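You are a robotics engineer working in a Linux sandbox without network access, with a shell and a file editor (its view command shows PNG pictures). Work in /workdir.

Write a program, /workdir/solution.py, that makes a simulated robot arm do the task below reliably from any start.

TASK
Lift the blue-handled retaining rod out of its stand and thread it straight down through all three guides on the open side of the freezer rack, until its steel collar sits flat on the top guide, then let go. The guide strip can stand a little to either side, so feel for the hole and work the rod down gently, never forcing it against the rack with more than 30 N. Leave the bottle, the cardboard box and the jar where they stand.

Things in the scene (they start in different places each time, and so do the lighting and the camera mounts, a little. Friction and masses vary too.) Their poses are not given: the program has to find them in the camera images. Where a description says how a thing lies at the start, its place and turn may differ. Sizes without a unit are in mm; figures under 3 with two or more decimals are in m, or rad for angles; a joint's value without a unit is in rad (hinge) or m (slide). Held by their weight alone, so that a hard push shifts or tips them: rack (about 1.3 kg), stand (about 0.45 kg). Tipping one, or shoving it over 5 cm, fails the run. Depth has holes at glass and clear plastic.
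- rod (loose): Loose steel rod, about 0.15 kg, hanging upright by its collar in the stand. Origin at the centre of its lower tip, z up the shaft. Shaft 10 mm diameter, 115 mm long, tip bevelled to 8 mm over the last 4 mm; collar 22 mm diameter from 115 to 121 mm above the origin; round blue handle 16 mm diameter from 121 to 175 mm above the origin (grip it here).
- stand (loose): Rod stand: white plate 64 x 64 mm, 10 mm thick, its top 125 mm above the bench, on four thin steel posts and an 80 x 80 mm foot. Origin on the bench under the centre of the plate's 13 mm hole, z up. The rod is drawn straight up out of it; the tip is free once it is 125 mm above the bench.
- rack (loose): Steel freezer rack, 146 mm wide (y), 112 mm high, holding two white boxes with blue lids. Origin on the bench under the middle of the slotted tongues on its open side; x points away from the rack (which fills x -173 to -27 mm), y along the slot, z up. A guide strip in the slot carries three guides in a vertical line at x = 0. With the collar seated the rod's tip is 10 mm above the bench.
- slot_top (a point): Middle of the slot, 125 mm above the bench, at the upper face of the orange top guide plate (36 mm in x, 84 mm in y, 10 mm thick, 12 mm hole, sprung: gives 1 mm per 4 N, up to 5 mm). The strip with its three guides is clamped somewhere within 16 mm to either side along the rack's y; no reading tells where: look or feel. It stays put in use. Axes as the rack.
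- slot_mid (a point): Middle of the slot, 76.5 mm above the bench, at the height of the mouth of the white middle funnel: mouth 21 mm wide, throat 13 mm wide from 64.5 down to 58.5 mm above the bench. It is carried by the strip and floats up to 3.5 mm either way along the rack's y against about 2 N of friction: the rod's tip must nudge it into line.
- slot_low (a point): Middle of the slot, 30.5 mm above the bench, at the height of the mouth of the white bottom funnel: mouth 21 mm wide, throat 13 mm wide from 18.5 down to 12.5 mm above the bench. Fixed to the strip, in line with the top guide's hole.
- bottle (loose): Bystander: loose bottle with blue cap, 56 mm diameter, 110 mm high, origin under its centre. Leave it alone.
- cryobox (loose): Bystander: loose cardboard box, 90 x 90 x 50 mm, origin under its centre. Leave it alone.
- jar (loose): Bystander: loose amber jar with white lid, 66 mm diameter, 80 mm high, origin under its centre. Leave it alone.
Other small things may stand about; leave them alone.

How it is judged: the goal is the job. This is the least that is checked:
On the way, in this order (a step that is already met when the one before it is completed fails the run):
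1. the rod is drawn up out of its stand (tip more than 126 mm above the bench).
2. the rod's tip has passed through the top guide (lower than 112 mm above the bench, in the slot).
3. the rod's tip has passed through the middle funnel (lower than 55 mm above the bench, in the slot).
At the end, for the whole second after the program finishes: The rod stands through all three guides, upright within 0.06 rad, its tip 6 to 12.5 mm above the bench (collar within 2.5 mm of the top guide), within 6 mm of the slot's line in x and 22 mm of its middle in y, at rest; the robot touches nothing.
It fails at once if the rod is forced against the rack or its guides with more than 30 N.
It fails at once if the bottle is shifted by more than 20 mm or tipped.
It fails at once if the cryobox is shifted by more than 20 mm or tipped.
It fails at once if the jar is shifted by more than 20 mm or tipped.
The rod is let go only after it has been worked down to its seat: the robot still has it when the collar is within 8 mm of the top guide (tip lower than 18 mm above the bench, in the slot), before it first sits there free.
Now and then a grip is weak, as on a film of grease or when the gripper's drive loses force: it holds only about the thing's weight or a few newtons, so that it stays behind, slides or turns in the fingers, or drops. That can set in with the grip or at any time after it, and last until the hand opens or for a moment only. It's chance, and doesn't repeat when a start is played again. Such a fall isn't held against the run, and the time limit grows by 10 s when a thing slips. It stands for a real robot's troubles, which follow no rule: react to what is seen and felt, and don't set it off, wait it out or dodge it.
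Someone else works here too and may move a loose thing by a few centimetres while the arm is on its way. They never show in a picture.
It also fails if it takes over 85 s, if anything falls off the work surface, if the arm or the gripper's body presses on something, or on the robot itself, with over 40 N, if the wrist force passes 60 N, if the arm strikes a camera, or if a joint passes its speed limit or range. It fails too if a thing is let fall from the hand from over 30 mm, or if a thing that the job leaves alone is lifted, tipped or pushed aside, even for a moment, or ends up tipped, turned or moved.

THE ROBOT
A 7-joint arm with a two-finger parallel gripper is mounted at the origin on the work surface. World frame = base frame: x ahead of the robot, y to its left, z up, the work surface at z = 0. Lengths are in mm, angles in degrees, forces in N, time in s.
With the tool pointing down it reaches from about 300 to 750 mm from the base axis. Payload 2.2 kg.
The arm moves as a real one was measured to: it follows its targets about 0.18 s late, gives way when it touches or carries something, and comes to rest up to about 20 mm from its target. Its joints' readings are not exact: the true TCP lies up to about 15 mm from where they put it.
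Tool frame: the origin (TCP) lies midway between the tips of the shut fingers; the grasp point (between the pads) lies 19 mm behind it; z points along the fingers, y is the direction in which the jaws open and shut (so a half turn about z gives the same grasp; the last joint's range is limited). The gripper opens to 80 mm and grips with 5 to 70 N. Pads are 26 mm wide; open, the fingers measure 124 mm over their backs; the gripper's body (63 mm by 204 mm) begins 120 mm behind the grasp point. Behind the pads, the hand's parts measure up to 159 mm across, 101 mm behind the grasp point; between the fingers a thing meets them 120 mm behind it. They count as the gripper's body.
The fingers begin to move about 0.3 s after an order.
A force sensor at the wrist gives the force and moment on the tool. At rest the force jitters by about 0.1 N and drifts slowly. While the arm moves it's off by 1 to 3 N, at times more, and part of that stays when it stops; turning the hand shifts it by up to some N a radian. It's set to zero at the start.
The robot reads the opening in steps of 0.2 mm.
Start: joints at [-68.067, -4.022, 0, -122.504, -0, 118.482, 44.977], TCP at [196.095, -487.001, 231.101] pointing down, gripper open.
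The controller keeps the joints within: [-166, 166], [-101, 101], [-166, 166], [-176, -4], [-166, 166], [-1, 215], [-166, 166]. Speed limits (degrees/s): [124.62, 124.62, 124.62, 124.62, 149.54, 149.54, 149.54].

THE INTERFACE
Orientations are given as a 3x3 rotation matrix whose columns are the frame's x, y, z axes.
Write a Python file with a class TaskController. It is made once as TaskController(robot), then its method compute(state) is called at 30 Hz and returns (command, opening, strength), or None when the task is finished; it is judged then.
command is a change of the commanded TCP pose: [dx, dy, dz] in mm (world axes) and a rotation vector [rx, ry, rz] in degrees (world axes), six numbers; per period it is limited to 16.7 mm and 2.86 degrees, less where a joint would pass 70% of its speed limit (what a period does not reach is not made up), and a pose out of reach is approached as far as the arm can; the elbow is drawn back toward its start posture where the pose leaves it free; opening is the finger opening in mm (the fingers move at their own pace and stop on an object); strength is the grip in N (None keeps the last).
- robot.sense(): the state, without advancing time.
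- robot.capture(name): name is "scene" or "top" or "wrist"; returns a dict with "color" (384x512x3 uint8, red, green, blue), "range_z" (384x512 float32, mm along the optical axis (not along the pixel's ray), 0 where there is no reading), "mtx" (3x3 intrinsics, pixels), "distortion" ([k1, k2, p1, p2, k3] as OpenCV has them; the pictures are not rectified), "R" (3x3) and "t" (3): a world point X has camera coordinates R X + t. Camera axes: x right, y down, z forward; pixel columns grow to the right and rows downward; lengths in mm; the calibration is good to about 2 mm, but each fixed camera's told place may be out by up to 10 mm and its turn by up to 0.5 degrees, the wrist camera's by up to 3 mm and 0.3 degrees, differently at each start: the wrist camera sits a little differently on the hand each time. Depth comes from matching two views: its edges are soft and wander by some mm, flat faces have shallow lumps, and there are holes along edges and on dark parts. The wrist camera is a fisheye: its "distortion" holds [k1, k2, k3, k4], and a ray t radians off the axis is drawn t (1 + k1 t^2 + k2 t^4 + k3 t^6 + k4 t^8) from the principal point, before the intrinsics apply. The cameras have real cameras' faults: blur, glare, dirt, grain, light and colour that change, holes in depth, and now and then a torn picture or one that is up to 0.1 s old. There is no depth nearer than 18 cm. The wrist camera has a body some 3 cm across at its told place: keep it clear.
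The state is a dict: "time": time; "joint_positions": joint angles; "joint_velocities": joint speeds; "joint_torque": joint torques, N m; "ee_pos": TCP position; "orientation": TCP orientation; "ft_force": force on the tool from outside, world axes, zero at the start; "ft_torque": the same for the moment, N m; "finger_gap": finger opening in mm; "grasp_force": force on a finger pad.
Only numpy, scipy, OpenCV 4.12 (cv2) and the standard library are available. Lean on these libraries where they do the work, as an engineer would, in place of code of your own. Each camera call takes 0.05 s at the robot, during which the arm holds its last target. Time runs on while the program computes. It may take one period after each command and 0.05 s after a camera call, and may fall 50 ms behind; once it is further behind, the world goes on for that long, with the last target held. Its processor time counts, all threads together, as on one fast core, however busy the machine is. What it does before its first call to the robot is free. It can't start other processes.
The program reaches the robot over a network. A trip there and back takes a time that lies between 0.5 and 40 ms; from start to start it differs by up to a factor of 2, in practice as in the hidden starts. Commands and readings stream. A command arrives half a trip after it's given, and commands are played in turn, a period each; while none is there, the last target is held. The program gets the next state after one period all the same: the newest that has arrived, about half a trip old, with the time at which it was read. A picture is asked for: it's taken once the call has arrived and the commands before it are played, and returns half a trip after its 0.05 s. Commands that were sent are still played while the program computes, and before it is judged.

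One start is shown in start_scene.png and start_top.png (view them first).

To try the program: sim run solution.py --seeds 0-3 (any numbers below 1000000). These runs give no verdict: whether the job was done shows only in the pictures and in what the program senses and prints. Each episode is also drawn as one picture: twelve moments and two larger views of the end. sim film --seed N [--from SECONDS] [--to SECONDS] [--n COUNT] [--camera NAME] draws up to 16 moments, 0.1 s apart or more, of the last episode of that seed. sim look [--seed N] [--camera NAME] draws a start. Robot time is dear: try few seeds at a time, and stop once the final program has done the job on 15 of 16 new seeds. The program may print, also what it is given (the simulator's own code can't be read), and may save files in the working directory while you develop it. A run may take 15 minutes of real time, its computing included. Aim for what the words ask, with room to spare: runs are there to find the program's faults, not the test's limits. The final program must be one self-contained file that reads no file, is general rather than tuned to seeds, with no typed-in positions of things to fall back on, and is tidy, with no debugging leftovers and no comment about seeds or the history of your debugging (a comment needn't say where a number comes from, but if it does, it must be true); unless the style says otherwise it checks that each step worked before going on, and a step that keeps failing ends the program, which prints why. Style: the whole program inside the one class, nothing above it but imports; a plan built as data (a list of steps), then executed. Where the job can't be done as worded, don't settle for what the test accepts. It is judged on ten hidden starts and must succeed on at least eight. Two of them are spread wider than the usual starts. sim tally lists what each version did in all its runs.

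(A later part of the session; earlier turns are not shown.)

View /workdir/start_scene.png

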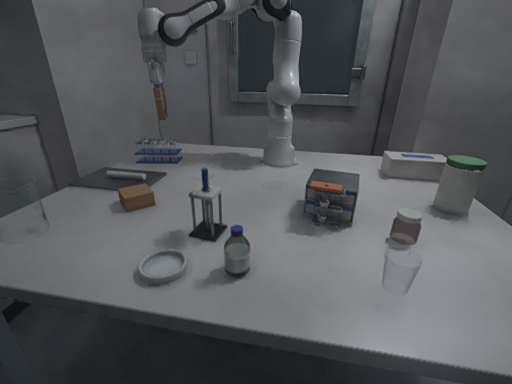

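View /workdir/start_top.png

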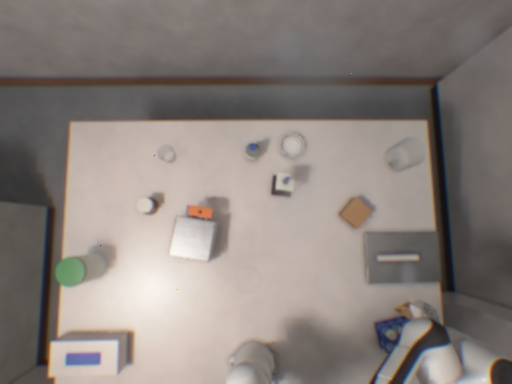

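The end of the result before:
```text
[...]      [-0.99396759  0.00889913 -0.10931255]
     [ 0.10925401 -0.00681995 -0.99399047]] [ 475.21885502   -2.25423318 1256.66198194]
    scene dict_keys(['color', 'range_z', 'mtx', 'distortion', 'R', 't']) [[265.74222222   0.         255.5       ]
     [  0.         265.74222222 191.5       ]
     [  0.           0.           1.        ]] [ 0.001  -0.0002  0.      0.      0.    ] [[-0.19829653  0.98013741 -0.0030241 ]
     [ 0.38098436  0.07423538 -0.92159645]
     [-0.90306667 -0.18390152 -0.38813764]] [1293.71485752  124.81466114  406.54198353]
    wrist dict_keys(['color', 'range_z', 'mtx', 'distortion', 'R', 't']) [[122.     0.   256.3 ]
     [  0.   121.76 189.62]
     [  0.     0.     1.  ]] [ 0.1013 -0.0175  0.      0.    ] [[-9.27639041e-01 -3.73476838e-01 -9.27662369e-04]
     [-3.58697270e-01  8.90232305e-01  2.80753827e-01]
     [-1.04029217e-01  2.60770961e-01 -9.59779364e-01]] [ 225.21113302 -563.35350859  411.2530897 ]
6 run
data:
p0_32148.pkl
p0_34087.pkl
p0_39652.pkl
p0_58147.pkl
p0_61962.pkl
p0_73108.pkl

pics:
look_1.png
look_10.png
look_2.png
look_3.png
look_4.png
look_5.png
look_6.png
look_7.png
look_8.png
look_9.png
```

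```bash
cd /workdir; cat > v0.py <<'E'
import pickle,glob,cv2,numpy as np
rows=[]
for f in sorted(glob.glob('data/p0_*')):
    d=pickle.load(open(f,'rb'))
    r=[]
    c=d['top'][0]
    u,v=np.meshgrid(np.arange(512),np.arange(384))
    n=cv2.undistortPoints(np.stack([u,v],-1).reshape(-1,1,2).astype(float),c['mtx'],c['distortion']).reshape(384,512,2)
    P=(np.dstack([n,np.ones((384,512))])*c['range_z'][...,None]-c['t'])@c['R']
    h=cv2.applyColorMap(np.clip(P[...,2]*1.2+20,0,255).astype(np.uint8),cv2.COLORMAP_JET); h[c['range_z']==0]=0
    a=c['color'][...,::-1]
    r=[cv2.resize(x[120:270,130:380],None,fx=2,fy=2,interpolation=cv2.INTER_NEAREST) for x in (a,h)]
    r.append(cv2.resize(d['scene'][0]['color'][140:290,130:380,::-1],None,fx=2,fy=2))
    rows.append(np.hstack(r))
cv2.imwrite('m.png',np.vstack(rows[:5]))
c=d['wrist'][0]
h=cv2.applyColorMap(np.clip(c['range_z']/2.5,0,255).astype(np.uint8),cv2.COLORMAP_JET); h[c['range_z']==0]=0
cv2.imwrite('m2.png',cv2.resize(np.hstack([c['color'][...,::-1],h]),None,fx=1.7,fy=1.7))
E
python3 v0.py
```

View /workdir/m.png

View /workdir/m2.png

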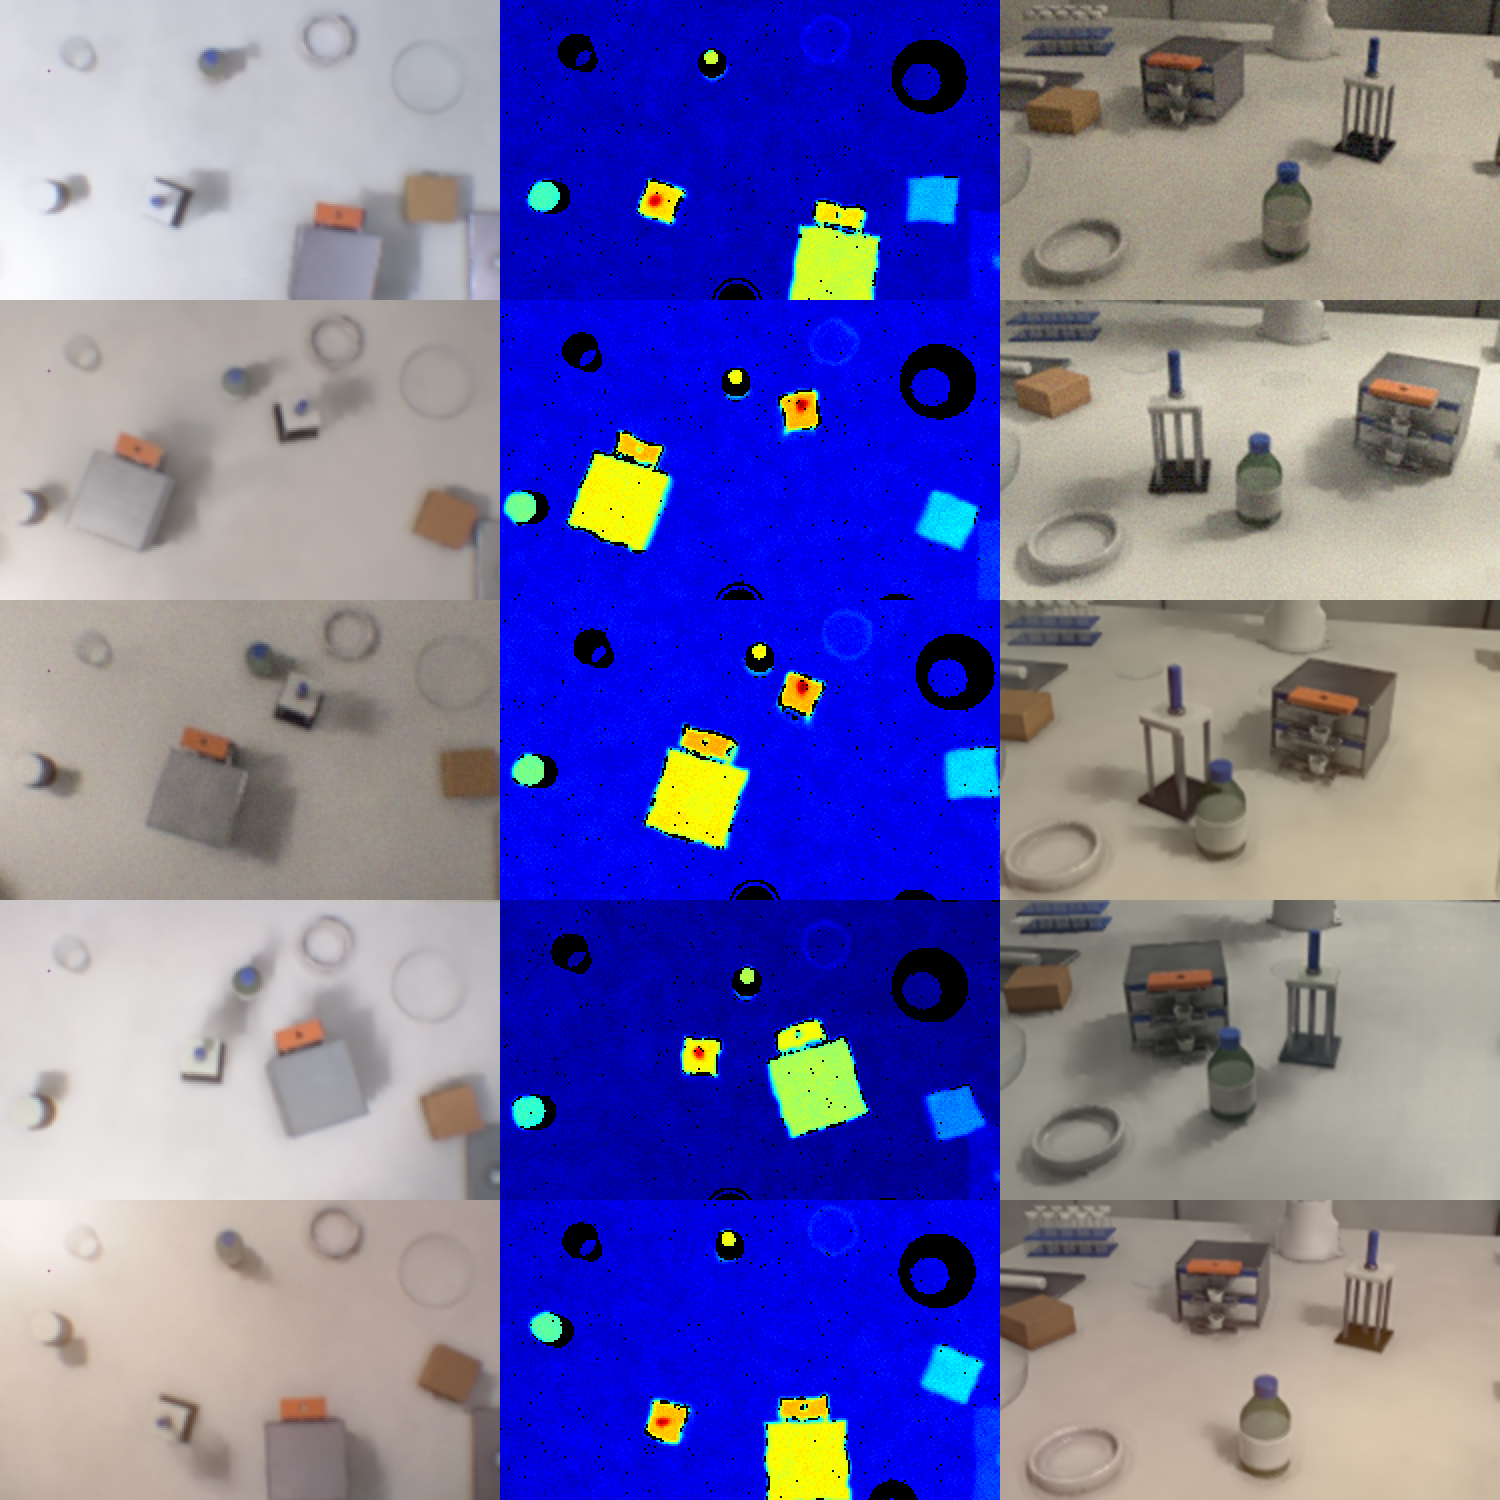

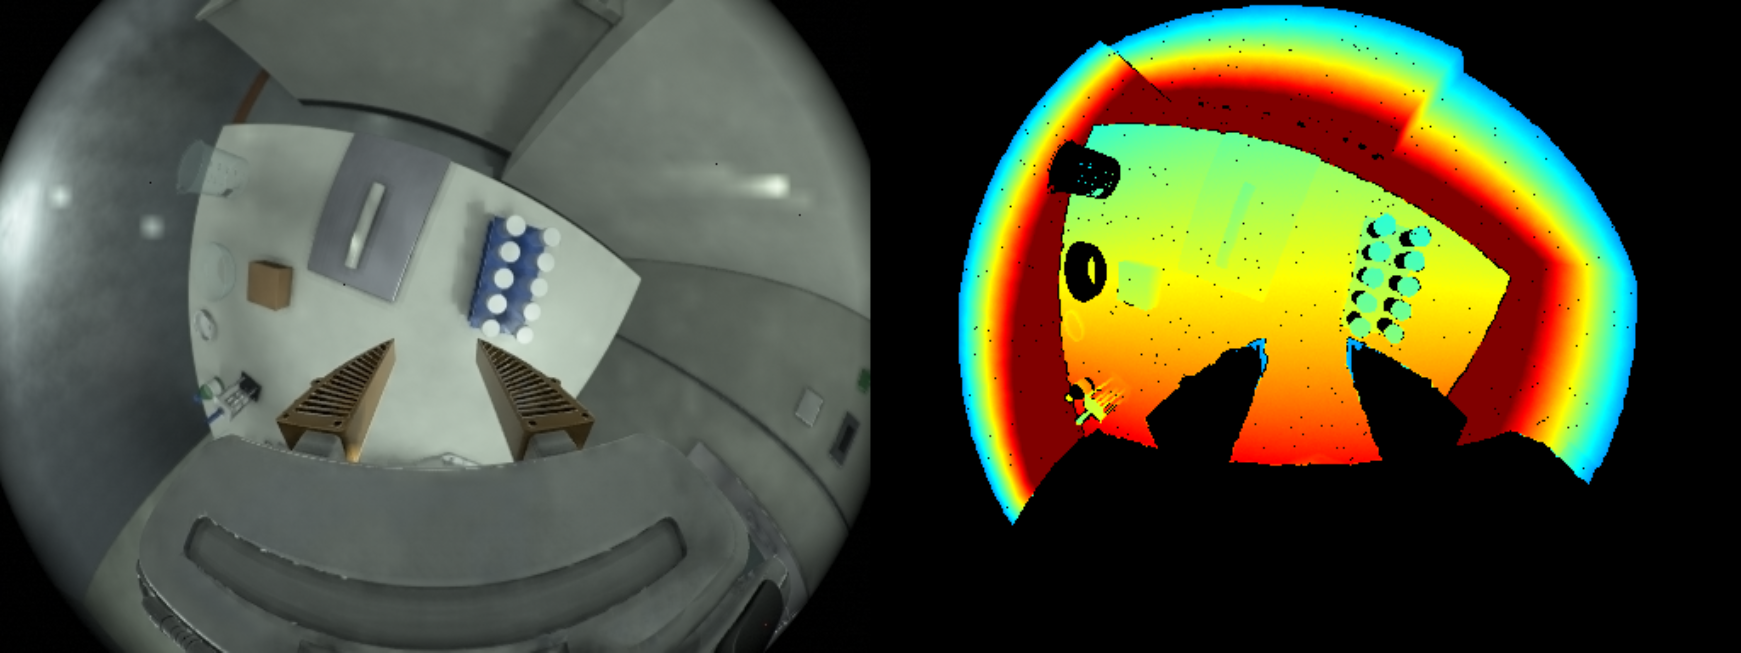

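```bash
cd /workdir; cat > probe1.py <<'E'
import numpy as np, pickle, cv2
from scipy.spatial.transform import Rotation as Rot
class TaskController:
    def __init__(s, robot):
        s.r=robot; s.g=s.run(); s.log=[]; s.pics=[]; s.open=80; s.ip=np.zeros(3); s.ir=np.zeros(3)
    def compute(s, st):
        s.st=st
        try: return next(s.g)
        except StopIteration:
            pickle.dump((s.log,s.pics),open('/workdir/data/p1_%s.pkl'%s.id,'wb')); print(s.id); return None
    def cap(s,tag,n='wrist'):
        c=s.r.capture(n); s.pics.append((tag,c,s.r.sense())); return c
    def tick(s,p,R,integ):
        if integ:
            s.ip+=0.06*(p-s.st['ee_pos']); s.ir+=0.06*(R*Rot.from_matrix(s.st['orientation']).inv()).as_rotvec()
        pc=p+s.ip; Rc=Rot.from_rotvec(s.ir)*R
        cmd=np.r_[pc-s.pc,np.degrees((Rc*s.Rc.inv()).as_rotvec())]
        s.pc,s.Rc=pc,Rc; s.p,s.R=p,R
        s.log.append(dict(s.st,p=p,R=R.as_matrix(),pc=pc,Rc=Rc.as_matrix()))
        yield cmd,s.open,40
    def move(s,p,R,T,hold=1.0,integ=1.5):
        p0,R0=s.p,s.R; rv=(R*R0.inv()).as_rotvec(); n=int(T*30); p=np.array(p,float)
        for i in range(1,n+1):
            u=i/n; u=u**3*(10-15*u+6*u*u)
            yield from s.tick(p0+(p-p0)*u,Rot.from_rotvec(rv*u)*R0,False)
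        for i in range(int(hold*30)): yield from s.tick(p,R,False)
        for i in range(int(integ*30)): yield from s.tick(p,R,True)
    def run(s):
        s.pc=s.p=s.st['ee_pos'].copy(); s.Rc=s.R=Rot.from_matrix(s.st['orientation'])
        c=s.cap('top','top'); s.id=int(c['color'].sum()%100000); s.cap('start')
        u,v=np.meshgrid(np.arange(512),np.arange(384))
        n=cv2.undistortPoints(np.stack([u,v],-1).reshape(-1,1,2).astype(float),c['mtx'],c['distortion']).reshape(384,512,2)
        P=(np.dstack([n,np.ones((384,512))])*c['range_z'][...,None]-c['t'])@c['R']
        ok=(c['range_z']>0)&(P[...,0]>300)&(P[...,0]<800)&(abs(P[...,1])<400)
        P[...,2]-=np.median(P[ok][:,2])
        rod=np.median(P[ok&(P[...,2]>155)&(P[...,2]<200)],0)
        col=c['color'].astype(float)
        g=np.median(P[ok&(P[...,2]>100)&(col[...,0]>1.5*col[...,2])],0)
        print(rod,g)
        D=Rot.from_matrix(np.diag([1.,-1,-1]))
        yield from s.move(s.p+[0,0,60],s.R,0.7,0,0)
        yield from s.move([g[0],g[1],290],D,3); s.cap('g290')
        yield from s.move([g[0],g[1],165],D,1.2); s.cap('g165'); s.cap('g165')
        yield from s.move([g[0],g[1],260],D,1,0,0)
        yield from s.move([rod[0],rod[1],260],D,1.5); s.cap('r260')
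        yield from s.move([rod[0],rod[1],205],D,1); s.cap('r205'); c=s.cap('r205')
        col=c['color'].astype(float)
        m=((col[...,2]>1.4*col[...,0])&(col[...,2]>1.2*col[...,1])&(col[...,2]>40))
        m[:170]=0;m[240:]=0;m[:,:225]=0;m[:,290:]=0
        vv,uu=np.nonzero(m)
        n=cv2.fisheye.undistortPoints(np.array([[[uu.mean(),vv.mean()]]]),c['mtx'],c['distortion']).ravel()
        d=c['R'].T@np.r_[n,1]; o=-c['R'].T@c['t']; q=o+d*(160-o[2])/d[2]; print(q,len(uu))
        yield from s.move([q[0],q[1],205],D,0.5)
        yield from s.move([q[0],q[1],142],D,1.2); s.cap('r142')
        s.open=0
        yield from s.move([q[0],q[1],142],D,1.5,0,0); s.cap('shut')
        yield from s.move([q[0],q[1],300],D,2.5); s.cap('lift')
        yield from s.move([g[0],g[1],300],D,2); s.cap('h300')
        yield from s.move([g[0],g[1],275],D,.6); s.cap('h275'); s.cap('h275s','scene')
        for k in range(3):
            yield from s.move(s.p+[0,5,0],D,1,0.5,0)
        for k in range(3):
            yield from s.move(s.p+[-5,0,0],D,1,0.5,0)
        s.cap('end')
E
sim run probe1.py --seeds 0-1 2>&1 | head -50; ls data pics
```

```text
seed 0: ran (50.84 s, 0.13 s of it while the program computed)
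  peaks (forces smoothed over 0.04 s; joint_speed as a share of its limit): {'wrist_N': 2.55, 'joint_speed': 0.38}
  printed:
    [675.83209761 -91.02604024 172.49523873] [602.30393375 204.09310797 120.62417925]
    [666.48988915 -98.62355088 160.        ] 55
    34087
seed 1: ran (50.78 s, 0.06 s of it while the program computed)
  peaks (forces smoothed over 0.04 s; joint_speed as a share of its limit): {'wrist_N': 1.98, 'joint_speed': 0.24}
  printed:
    [587.54423708  84.54296083 172.42320823] [629.61681987 -95.54011214 121.04753641]
    [590.60401491  69.98294528 160.        ] 32
    58147
seed 0 drawn, picture: /workdir/pics/film_8_0.png
seed 1 drawn, picture: /workdir/pics/film_8_1.png
2 run
data:
p0_32148.pkl
p0_34087.pkl
p0_39652.pkl
p0_58147.pkl
p0_61962.pkl
p0_73108.pkl
p1_34087.pkl
p1_58147.pkl

pics:
film_8_0.png
film_8_1.png
look_1.png
look_10.png
look_2.png
look_3.png
look_4.png
look_5.png
look_6.png
look_7.png
look_8.png
look_9.png
```

```bash
cd /workdir; cat > plot.py <<'E'
import cv2,numpy as np
COL=[(0,0,220),(0,150,0),(220,0,0),(0,160,200),(160,0,160),(90,90,90),(160,160,0)]
def plot(t,panels,fn,W=1600,H=220):
    out=[]
    t=np.asarray(t)
    for name,Y,*lim in panels:
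        Y=np.asarray(Y,float).reshape(len(t),-1); im=np.full((H,W,3),255,np.uint8)
        lo,hi=lim if lim else (np.nanmin(Y),np.nanmax(Y)+1e-6)
        X=50+(t-t[0])/(t[-1]-t[0])*(W-60); fy=lambda y:H-15-(y-lo)/(hi-lo)*(H-30)
        for y in np.linspace(lo,hi,5):
            cv2.line(im,(50,int(fy(y))),(W,int(fy(y))),(220,220,220)); cv2.putText(im,'%.1f'%y,(0,int(fy(y))+4),0,.4,(0,0,0))
        for x in np.arange(np.ceil(t[0]),t[-1],1 if t[-1]-t[0]<30 else 2):
            xx=int(np.interp(x,t,X)); cv2.line(im,(xx,0),(xx,H),(230,230,230)); cv2.putText(im,'%d'%x,(xx,H-2),0,.35,(0,0,0))
        for k in range(Y.shape[1]): cv2.polylines(im,[(np.c_[X,np.clip(fy(Y[:,k]),-5,H+5)]*16).astype(np.int32)],False,COL[k],1,cv2.LINE_AA,4)
        cv2.putText(im,name,(60,14),0,.5,(0,0,0)); out.append(im)
    cv2.imwrite(fn,np.vstack(out))
E
cat > v1.py <<'E'
import pickle,cv2,numpy as np,sys
from plot import plot
from scipy.spatial.transform import Rotation as Rot
log,pics=pickle.load(open('data/p1_34087.pkl','rb'))
A=lambda k:np.array([l[k] for l in log])
er=lambda a,b:np.degrees((Rot.from_matrix(A(a))*Rot.from_matrix(A(b)).inv()).as_rotvec())
plot(A('time'),[('pos',A('ee_pos')),('pos-p',A('ee_pos')-A('p'),-10,10),('pc-pos',A('pc')-A('ee_pos'),-20,20),('rot-R',er('orientation','R'),-2,2),('Rc-rot',er('Rc','orientation'),-4,4),('F',A('ft_force')),('T',A('ft_torque')),('gap,gf',np.c_[A('finger_gap'),A('grasp_force')])],'m.png',H=190)
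ims=[]
for f in ('34087','58147'):
  log,pics=pickle.load(open('data/p1_%s.pkl'%f,'rb'))
  for tag,c,st in pics:
    if tag in('g290','g165','r205','r142','shut','lift','h300','h275') and (not ims or tag!=last):
        im=cv2.resize(c['color'][140:260,196:316,::-1],None,fx=3.5,fy=3.5,interpolation=cv2.INTER_CUBIC); cv2.putText(im,tag,(5,20),0,.7,(0,0,255)); ims.append(im); last=tag
        print(tag,st['ee_pos'],st['finger_gap'],st['grasp_force'],st['ft_force'],st['ft_torque'])
cv2.imwrite('m2.png',np.vstack([np.hstack(ims[i:i+4]) for i in range(0,16,4)]))
E
python3 v1.py
```

View /workdir/m.png

View /workdir/m2.png

View /workdir/pics/film_8_0.png

```text
g290 [603.28972762 204.37268103 290.44878295] 79.971 0.0 [-1.06553187 -0.28122622 -0.37181215] [-0.01405598  0.06438911  0.00359856]
g165 [601.67310921 203.83768884 165.70694558] 79.971 0.0 [-1.35711326 -0.76522342  0.19248781] [-0.03243616  0.0759414   0.01390506]
r205 [675.37221426 -90.8920363  205.20496291] 79.971 0.0 [-1.01466067 -0.40321201 -0.21427645] [-0.04949808  0.07828048  0.01191263]
r142 [666.09928532 -98.72457775 141.6096945 ] 79.971 0.0 [-1.44997383 -0.34393926  0.42445302] [-0.02878471  0.09713581  0.01223081]
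shut [667.43311082 -98.33610706 141.49033103] 12.626999999999999 39.99964893911965 [-1.55279297 -0.22645322  0.11238713] [0.02595357 0.12886116 0.02459825]
lift [668.14282108 -98.68049329 300.69169227] 12.626999999999999 39.993797373608686 [-1.01022565 -0.26834891 -1.83376479] [-0.05180416  0.08959502  0.01565351]
h300 [603.80362919 203.41270418 299.1371502 ] 12.626999999999999 39.99356784566771 [-1.30228742 -0.21438099 -1.8405682 ] [0.0003508  0.09011074 0.02046168]
h275 [602.3304581  204.23440485 274.75781875] 12.626999999999999 39.99364038056228 [-1.09648023  0.0692038  -1.82629824] [-0.01390831  0.08811455  0.01368266]
g290 [629.70652352 -95.56476641 289.91994188] 79.971 0.0 [-0.08485685  1.06190729  0.1443543 ] [-0.02663783  0.04339751  0.01940305]
g165 [629.13884056 -95.52503242 165.2898489 ] 79.971 0.0 [0.40183487 0.83825792 0.13433206] [-0.01866233  0.05613313  0.00578823]
r205 [586.81762025  83.93409991 204.34631401] 79.971 0.0 [0.48663092 0.44403539 0.1475375 ] [-0.00672498  0.04553421  0.00657819]
r142 [590.62542553  69.97941286 142.18689957] 79.971 0.0 [0.62887679 1.23854444 0.00905691] [-0.00656014  0.02720737  0.02957414]
shut [590.27281248  69.93843735 142.16462645] 12.993 39.997802985599265 [ 0.76846577  1.11451199 -0.21061161] [0.00192651 0.0365199  0.01013589]
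lift [590.82103383  69.48747112 299.77218558] 12.993 39.997595774475485 [ 0.01080445  1.05657492 -1.12288635] [-0.00308223  0.04484519  0.02555892]
h300 [629.39805792 -94.81795718 299.93199513] 12.993 39.99761566403322 [ 0.16341667  0.79075192 -0.98467554] [-0.04247891  0.03355031  0.00040581]
h275 [629.74856209 -94.91826688 275.19970808] 12.993 39.99755041091703 [ 0.3360262   1.22348845 -0.86425703] [-0.04305002  0.05688788  0.01849044]
```

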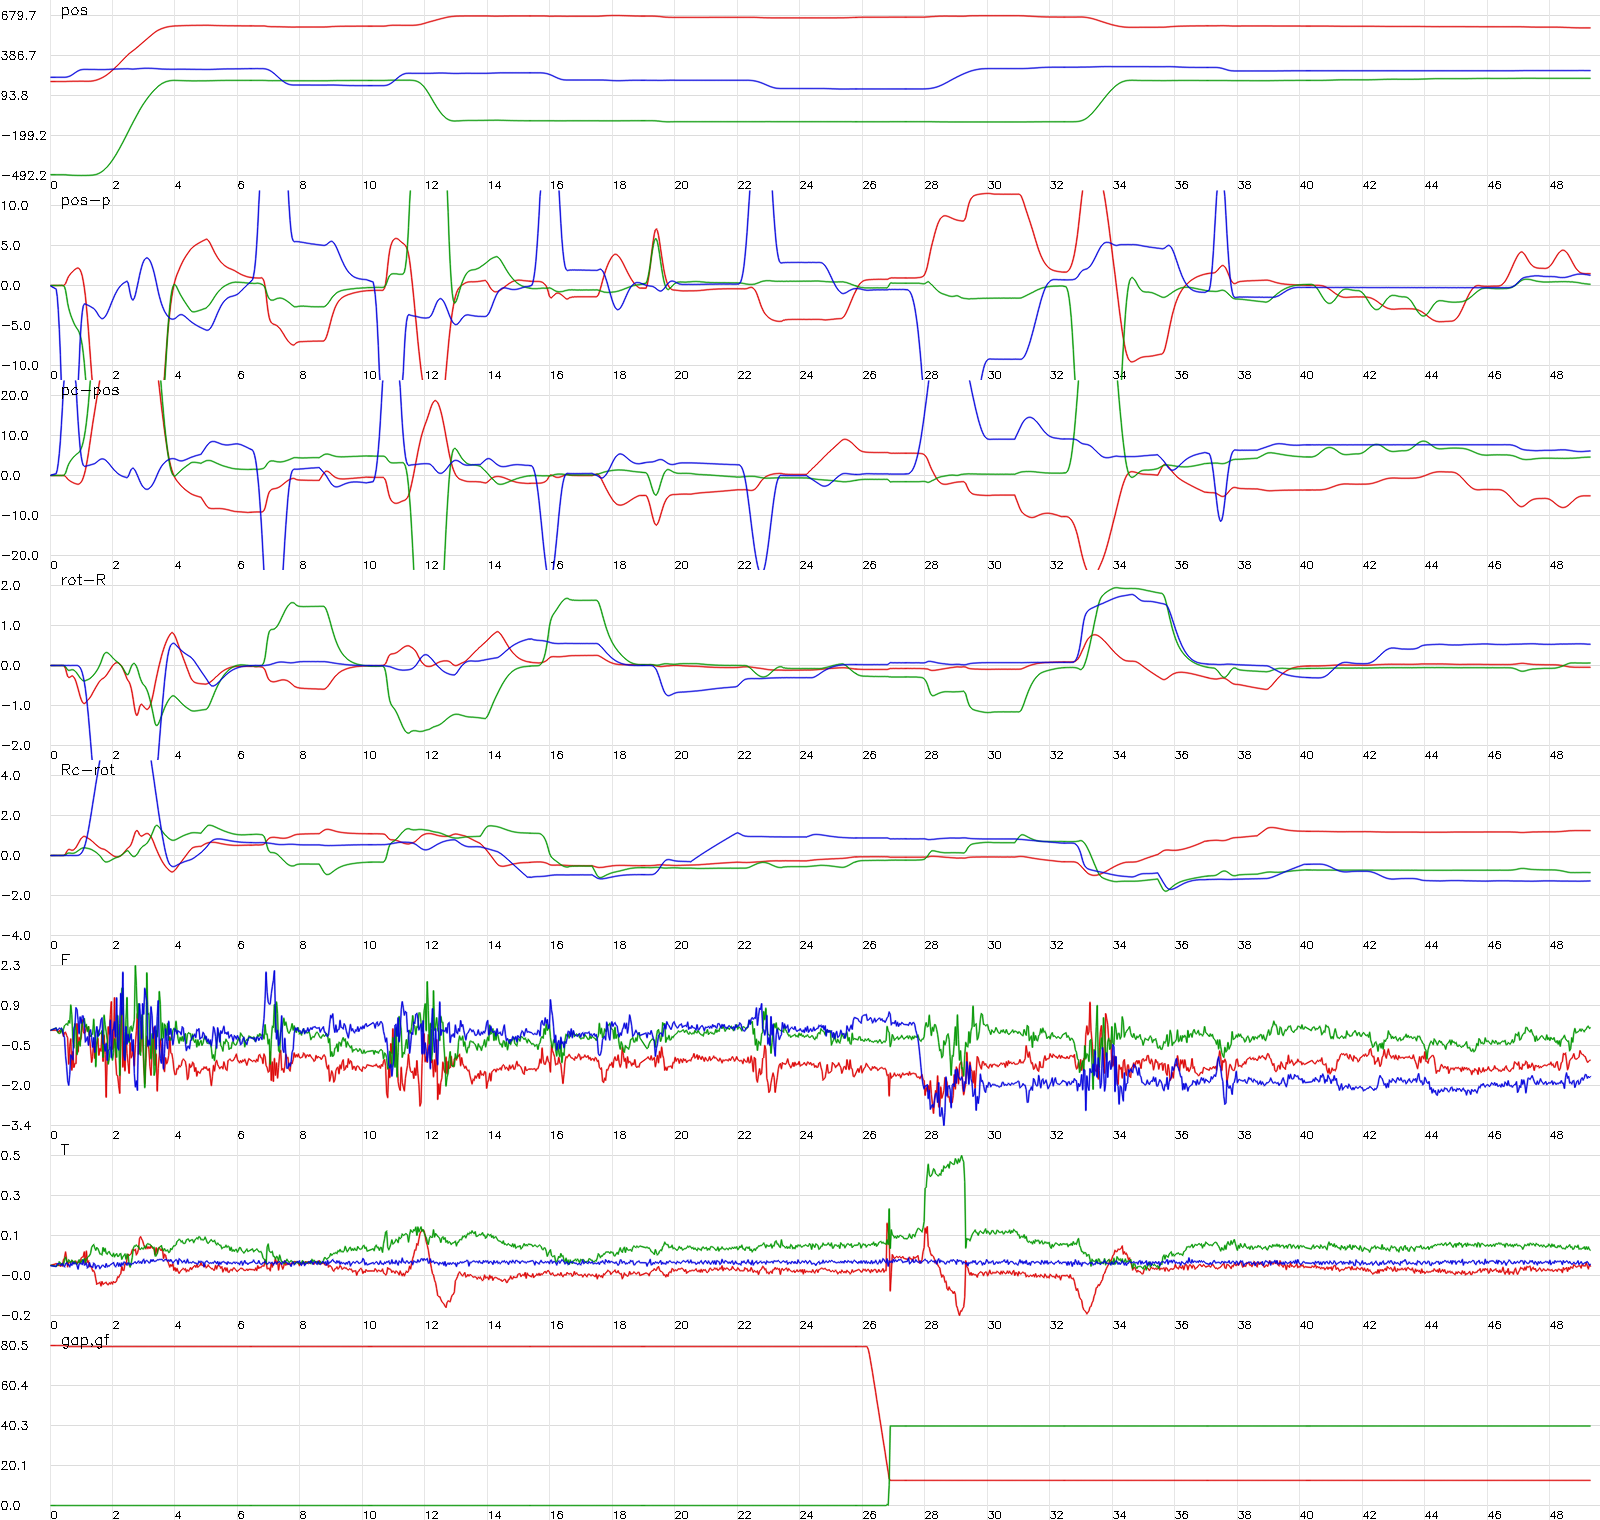

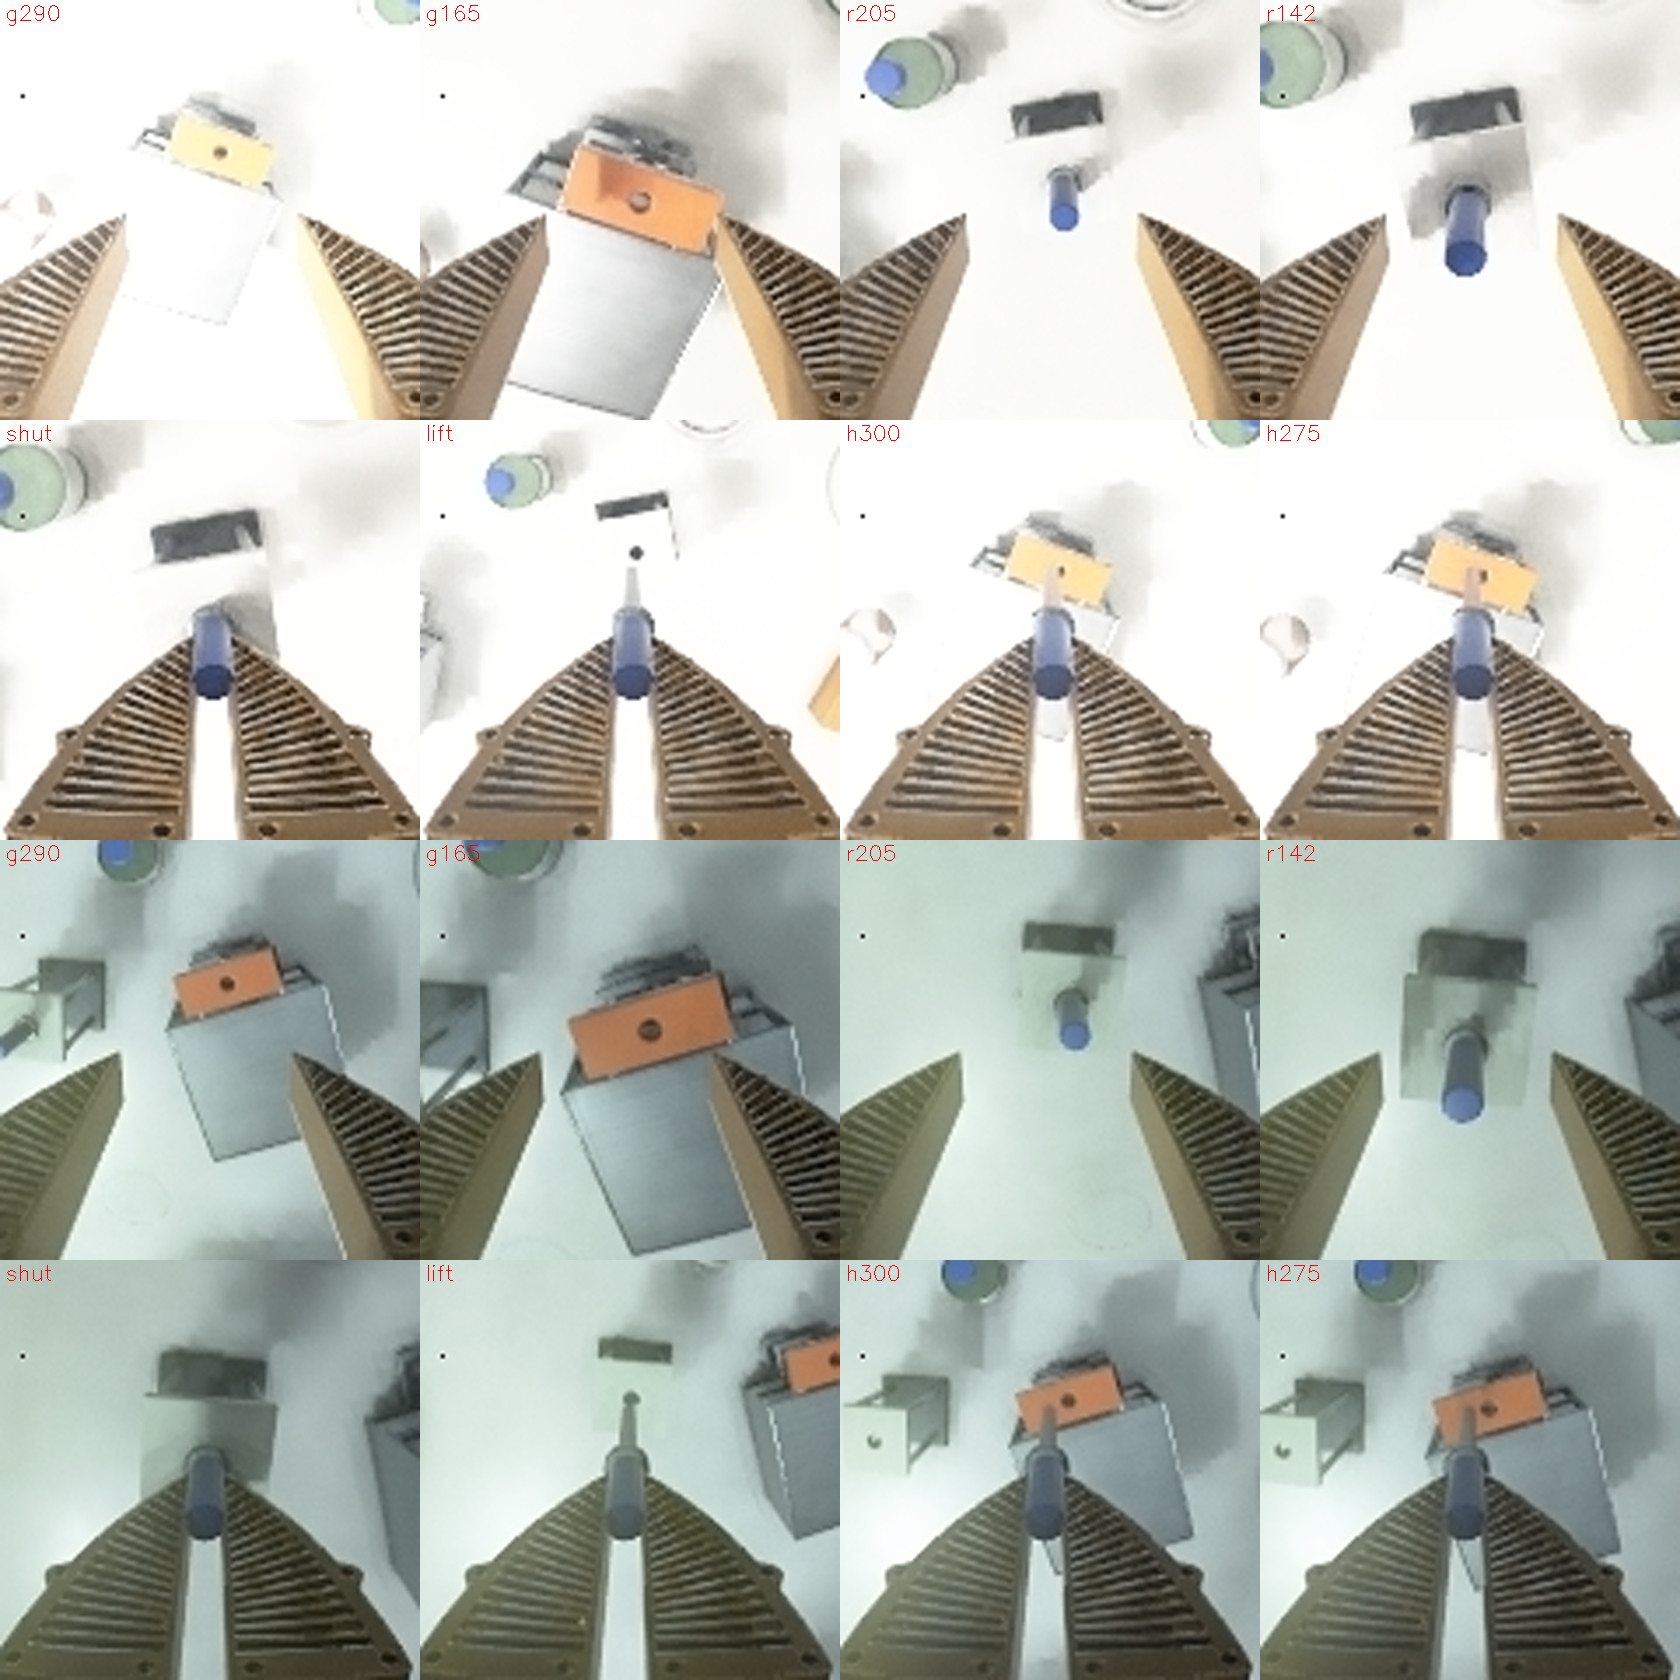

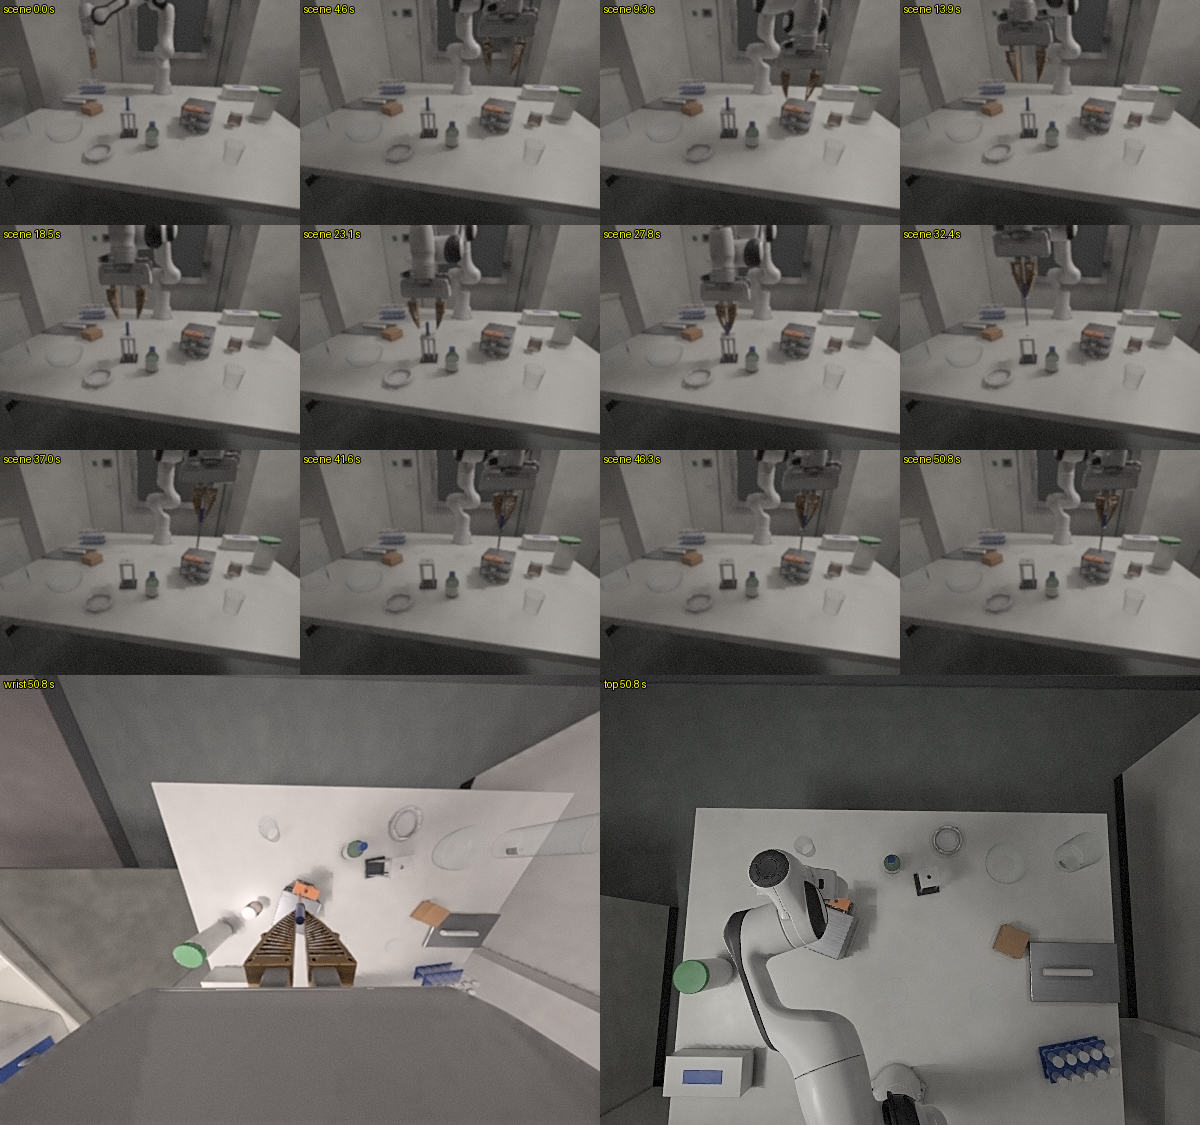

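```bash
cd /workdir; cat > kin.py <<'E'
import numpy as np
from scipy.spatial.transform import Rotation as Rot
DH=[(0,333,0),(0,0,-90),(0,316,90),(82.5,0,90),(-82.5,384,-90),(0,0,90),(88,0,90)]
def fk(q,L=107+210.):
    T=np.eye(4); zs=[];os=[]
    for (a,d,al),t in zip(DH,q):
        ca,sa=np.cos(np.radians(al)),np.sin(np.radians(al)); c,s=np.cos(t),np.sin(t)
        T=T@np.array([[c,-s,0,a],[s*ca,c*ca,-sa,-d*sa],[s*sa,c*sa,ca,d*ca],[0,0,0,1]])
        zs.append(T[:3,2]); os.append(T[:3,3])
    p=T[:3,3]+T[:3,2]*L; R=T[:3,:3]@Rot.from_euler('z',-45,degrees=True).as_matrix()
    zs=np.array(zs)
    return p,R,np.vstack([np.cross(zs,p-np.array(os)).T,zs.T])
E
cat > v2.py <<'E'
import pickle,numpy as np
from kin import *
from plot import plot
log,pics=pickle.load(open('data/p1_34087.pkl','rb'))
A=lambda k:np.array([l[k] for l in log])
Q=np.radians(A('joint_positions'))
for i in (0,300,900):
    p,R,J=fk(Q[i],0); print(R.T@(log[i]['ee_pos']-p),Rot.from_matrix(R.T@log[i]['orientation']).as_rotvec(degrees=True))
L=(R.T@(log[i]['ee_pos']-p))[2]
q0=np.radians([-68.067, -4.022, 0, -122.504, -0, 118.482, 44.977])
print(fk(q0,L)[0])
for gain in (0.05,):
  q=Q[0].copy(); QC=[]
  for l in log:
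    for it in range(3):
        p,R,J=fk(q,L); e=np.r_[(l['pc']-p)/1000,Rot.from_matrix(l['Rc']@R.T).as_rotvec()]; J[:3]/=1000
        Jp=np.linalg.pinv(J); q=q+Jp@e+gain*(np.eye(7)-Jp@J)@(q0-q)
    QC.append(q)
E=np.degrees(np.array(QC)-Q); V=A('joint_velocities')
plot(A('time'),[('q',np.degrees(Q))]+[('e,v/5 %d'%(i+1),np.c_[E[:,i],V[:,i]/5],-4,4) for i in range(7)],'m.png',H=200)
print(np.round(np.degrees(Q[::100]),1))
E
python3 v2.py
```

View /workdir/m.png

```text
[-2.31086998e-15 -6.81023506e-13  3.12300000e+02] [ 1.03482594e-13 -8.34212499e-15  2.28130822e-02]
[-2.32719298e-14 -5.11714256e-13  3.12300000e+02] [ 9.80835911e-14 -1.85854641e-14  2.28130822e-02]
[ 2.26366377e-14 -3.55395204e-13  3.12300000e+02] [9.67126066e-14 1.18876908e-14 2.28130822e-02]
[ 196.09868909 -487.00012155  231.10010033]
[[ -68.1   -3.5    0.  -122.5   -0.   118.5   45. ]
 [ -15.3    6.8   33.4 -102.3   -4.4  109.2   66.9]
 [   9.7   14.2   10.3  -90.9   -2.7  104.5   65.3]
 [  15.7   18.1    3.4 -103.3   -1.2  121.4   64.5]
 [  -3.6   22.2   -5.2  -84.     2.7  107.4   35.8]
 [  -5.9   26.2   -2.3  -84.6    1.1  109.1   36.1]
 [  -7.    23.    -1.6  -90.     0.7  112.9   36.8]
 [  -7.4   25.2   -1.1  -95.7    0.4  121.    36.6]
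 [  -7.6   26.2   -0.9  -94.8    0.4  121.3   36.3]
 [  -7.8   22.8   -0.9  -78.1    0.4  102.    36.3]
 [   9.8   14.1    7.7  -88.1   -1.1  100.3   60.8]
 [  16.1   14.1    3.1  -91.5   -1.2  105.7   64.3]
 [  17.5   14.     1.7  -93.    -0.4  107.    64.3]
 [  18.7   14.     1.4  -93.    -0.3  107.    64.6]
 [  19.2   13.5    1.2  -93.4   -0.3  107.    64.9]]
```

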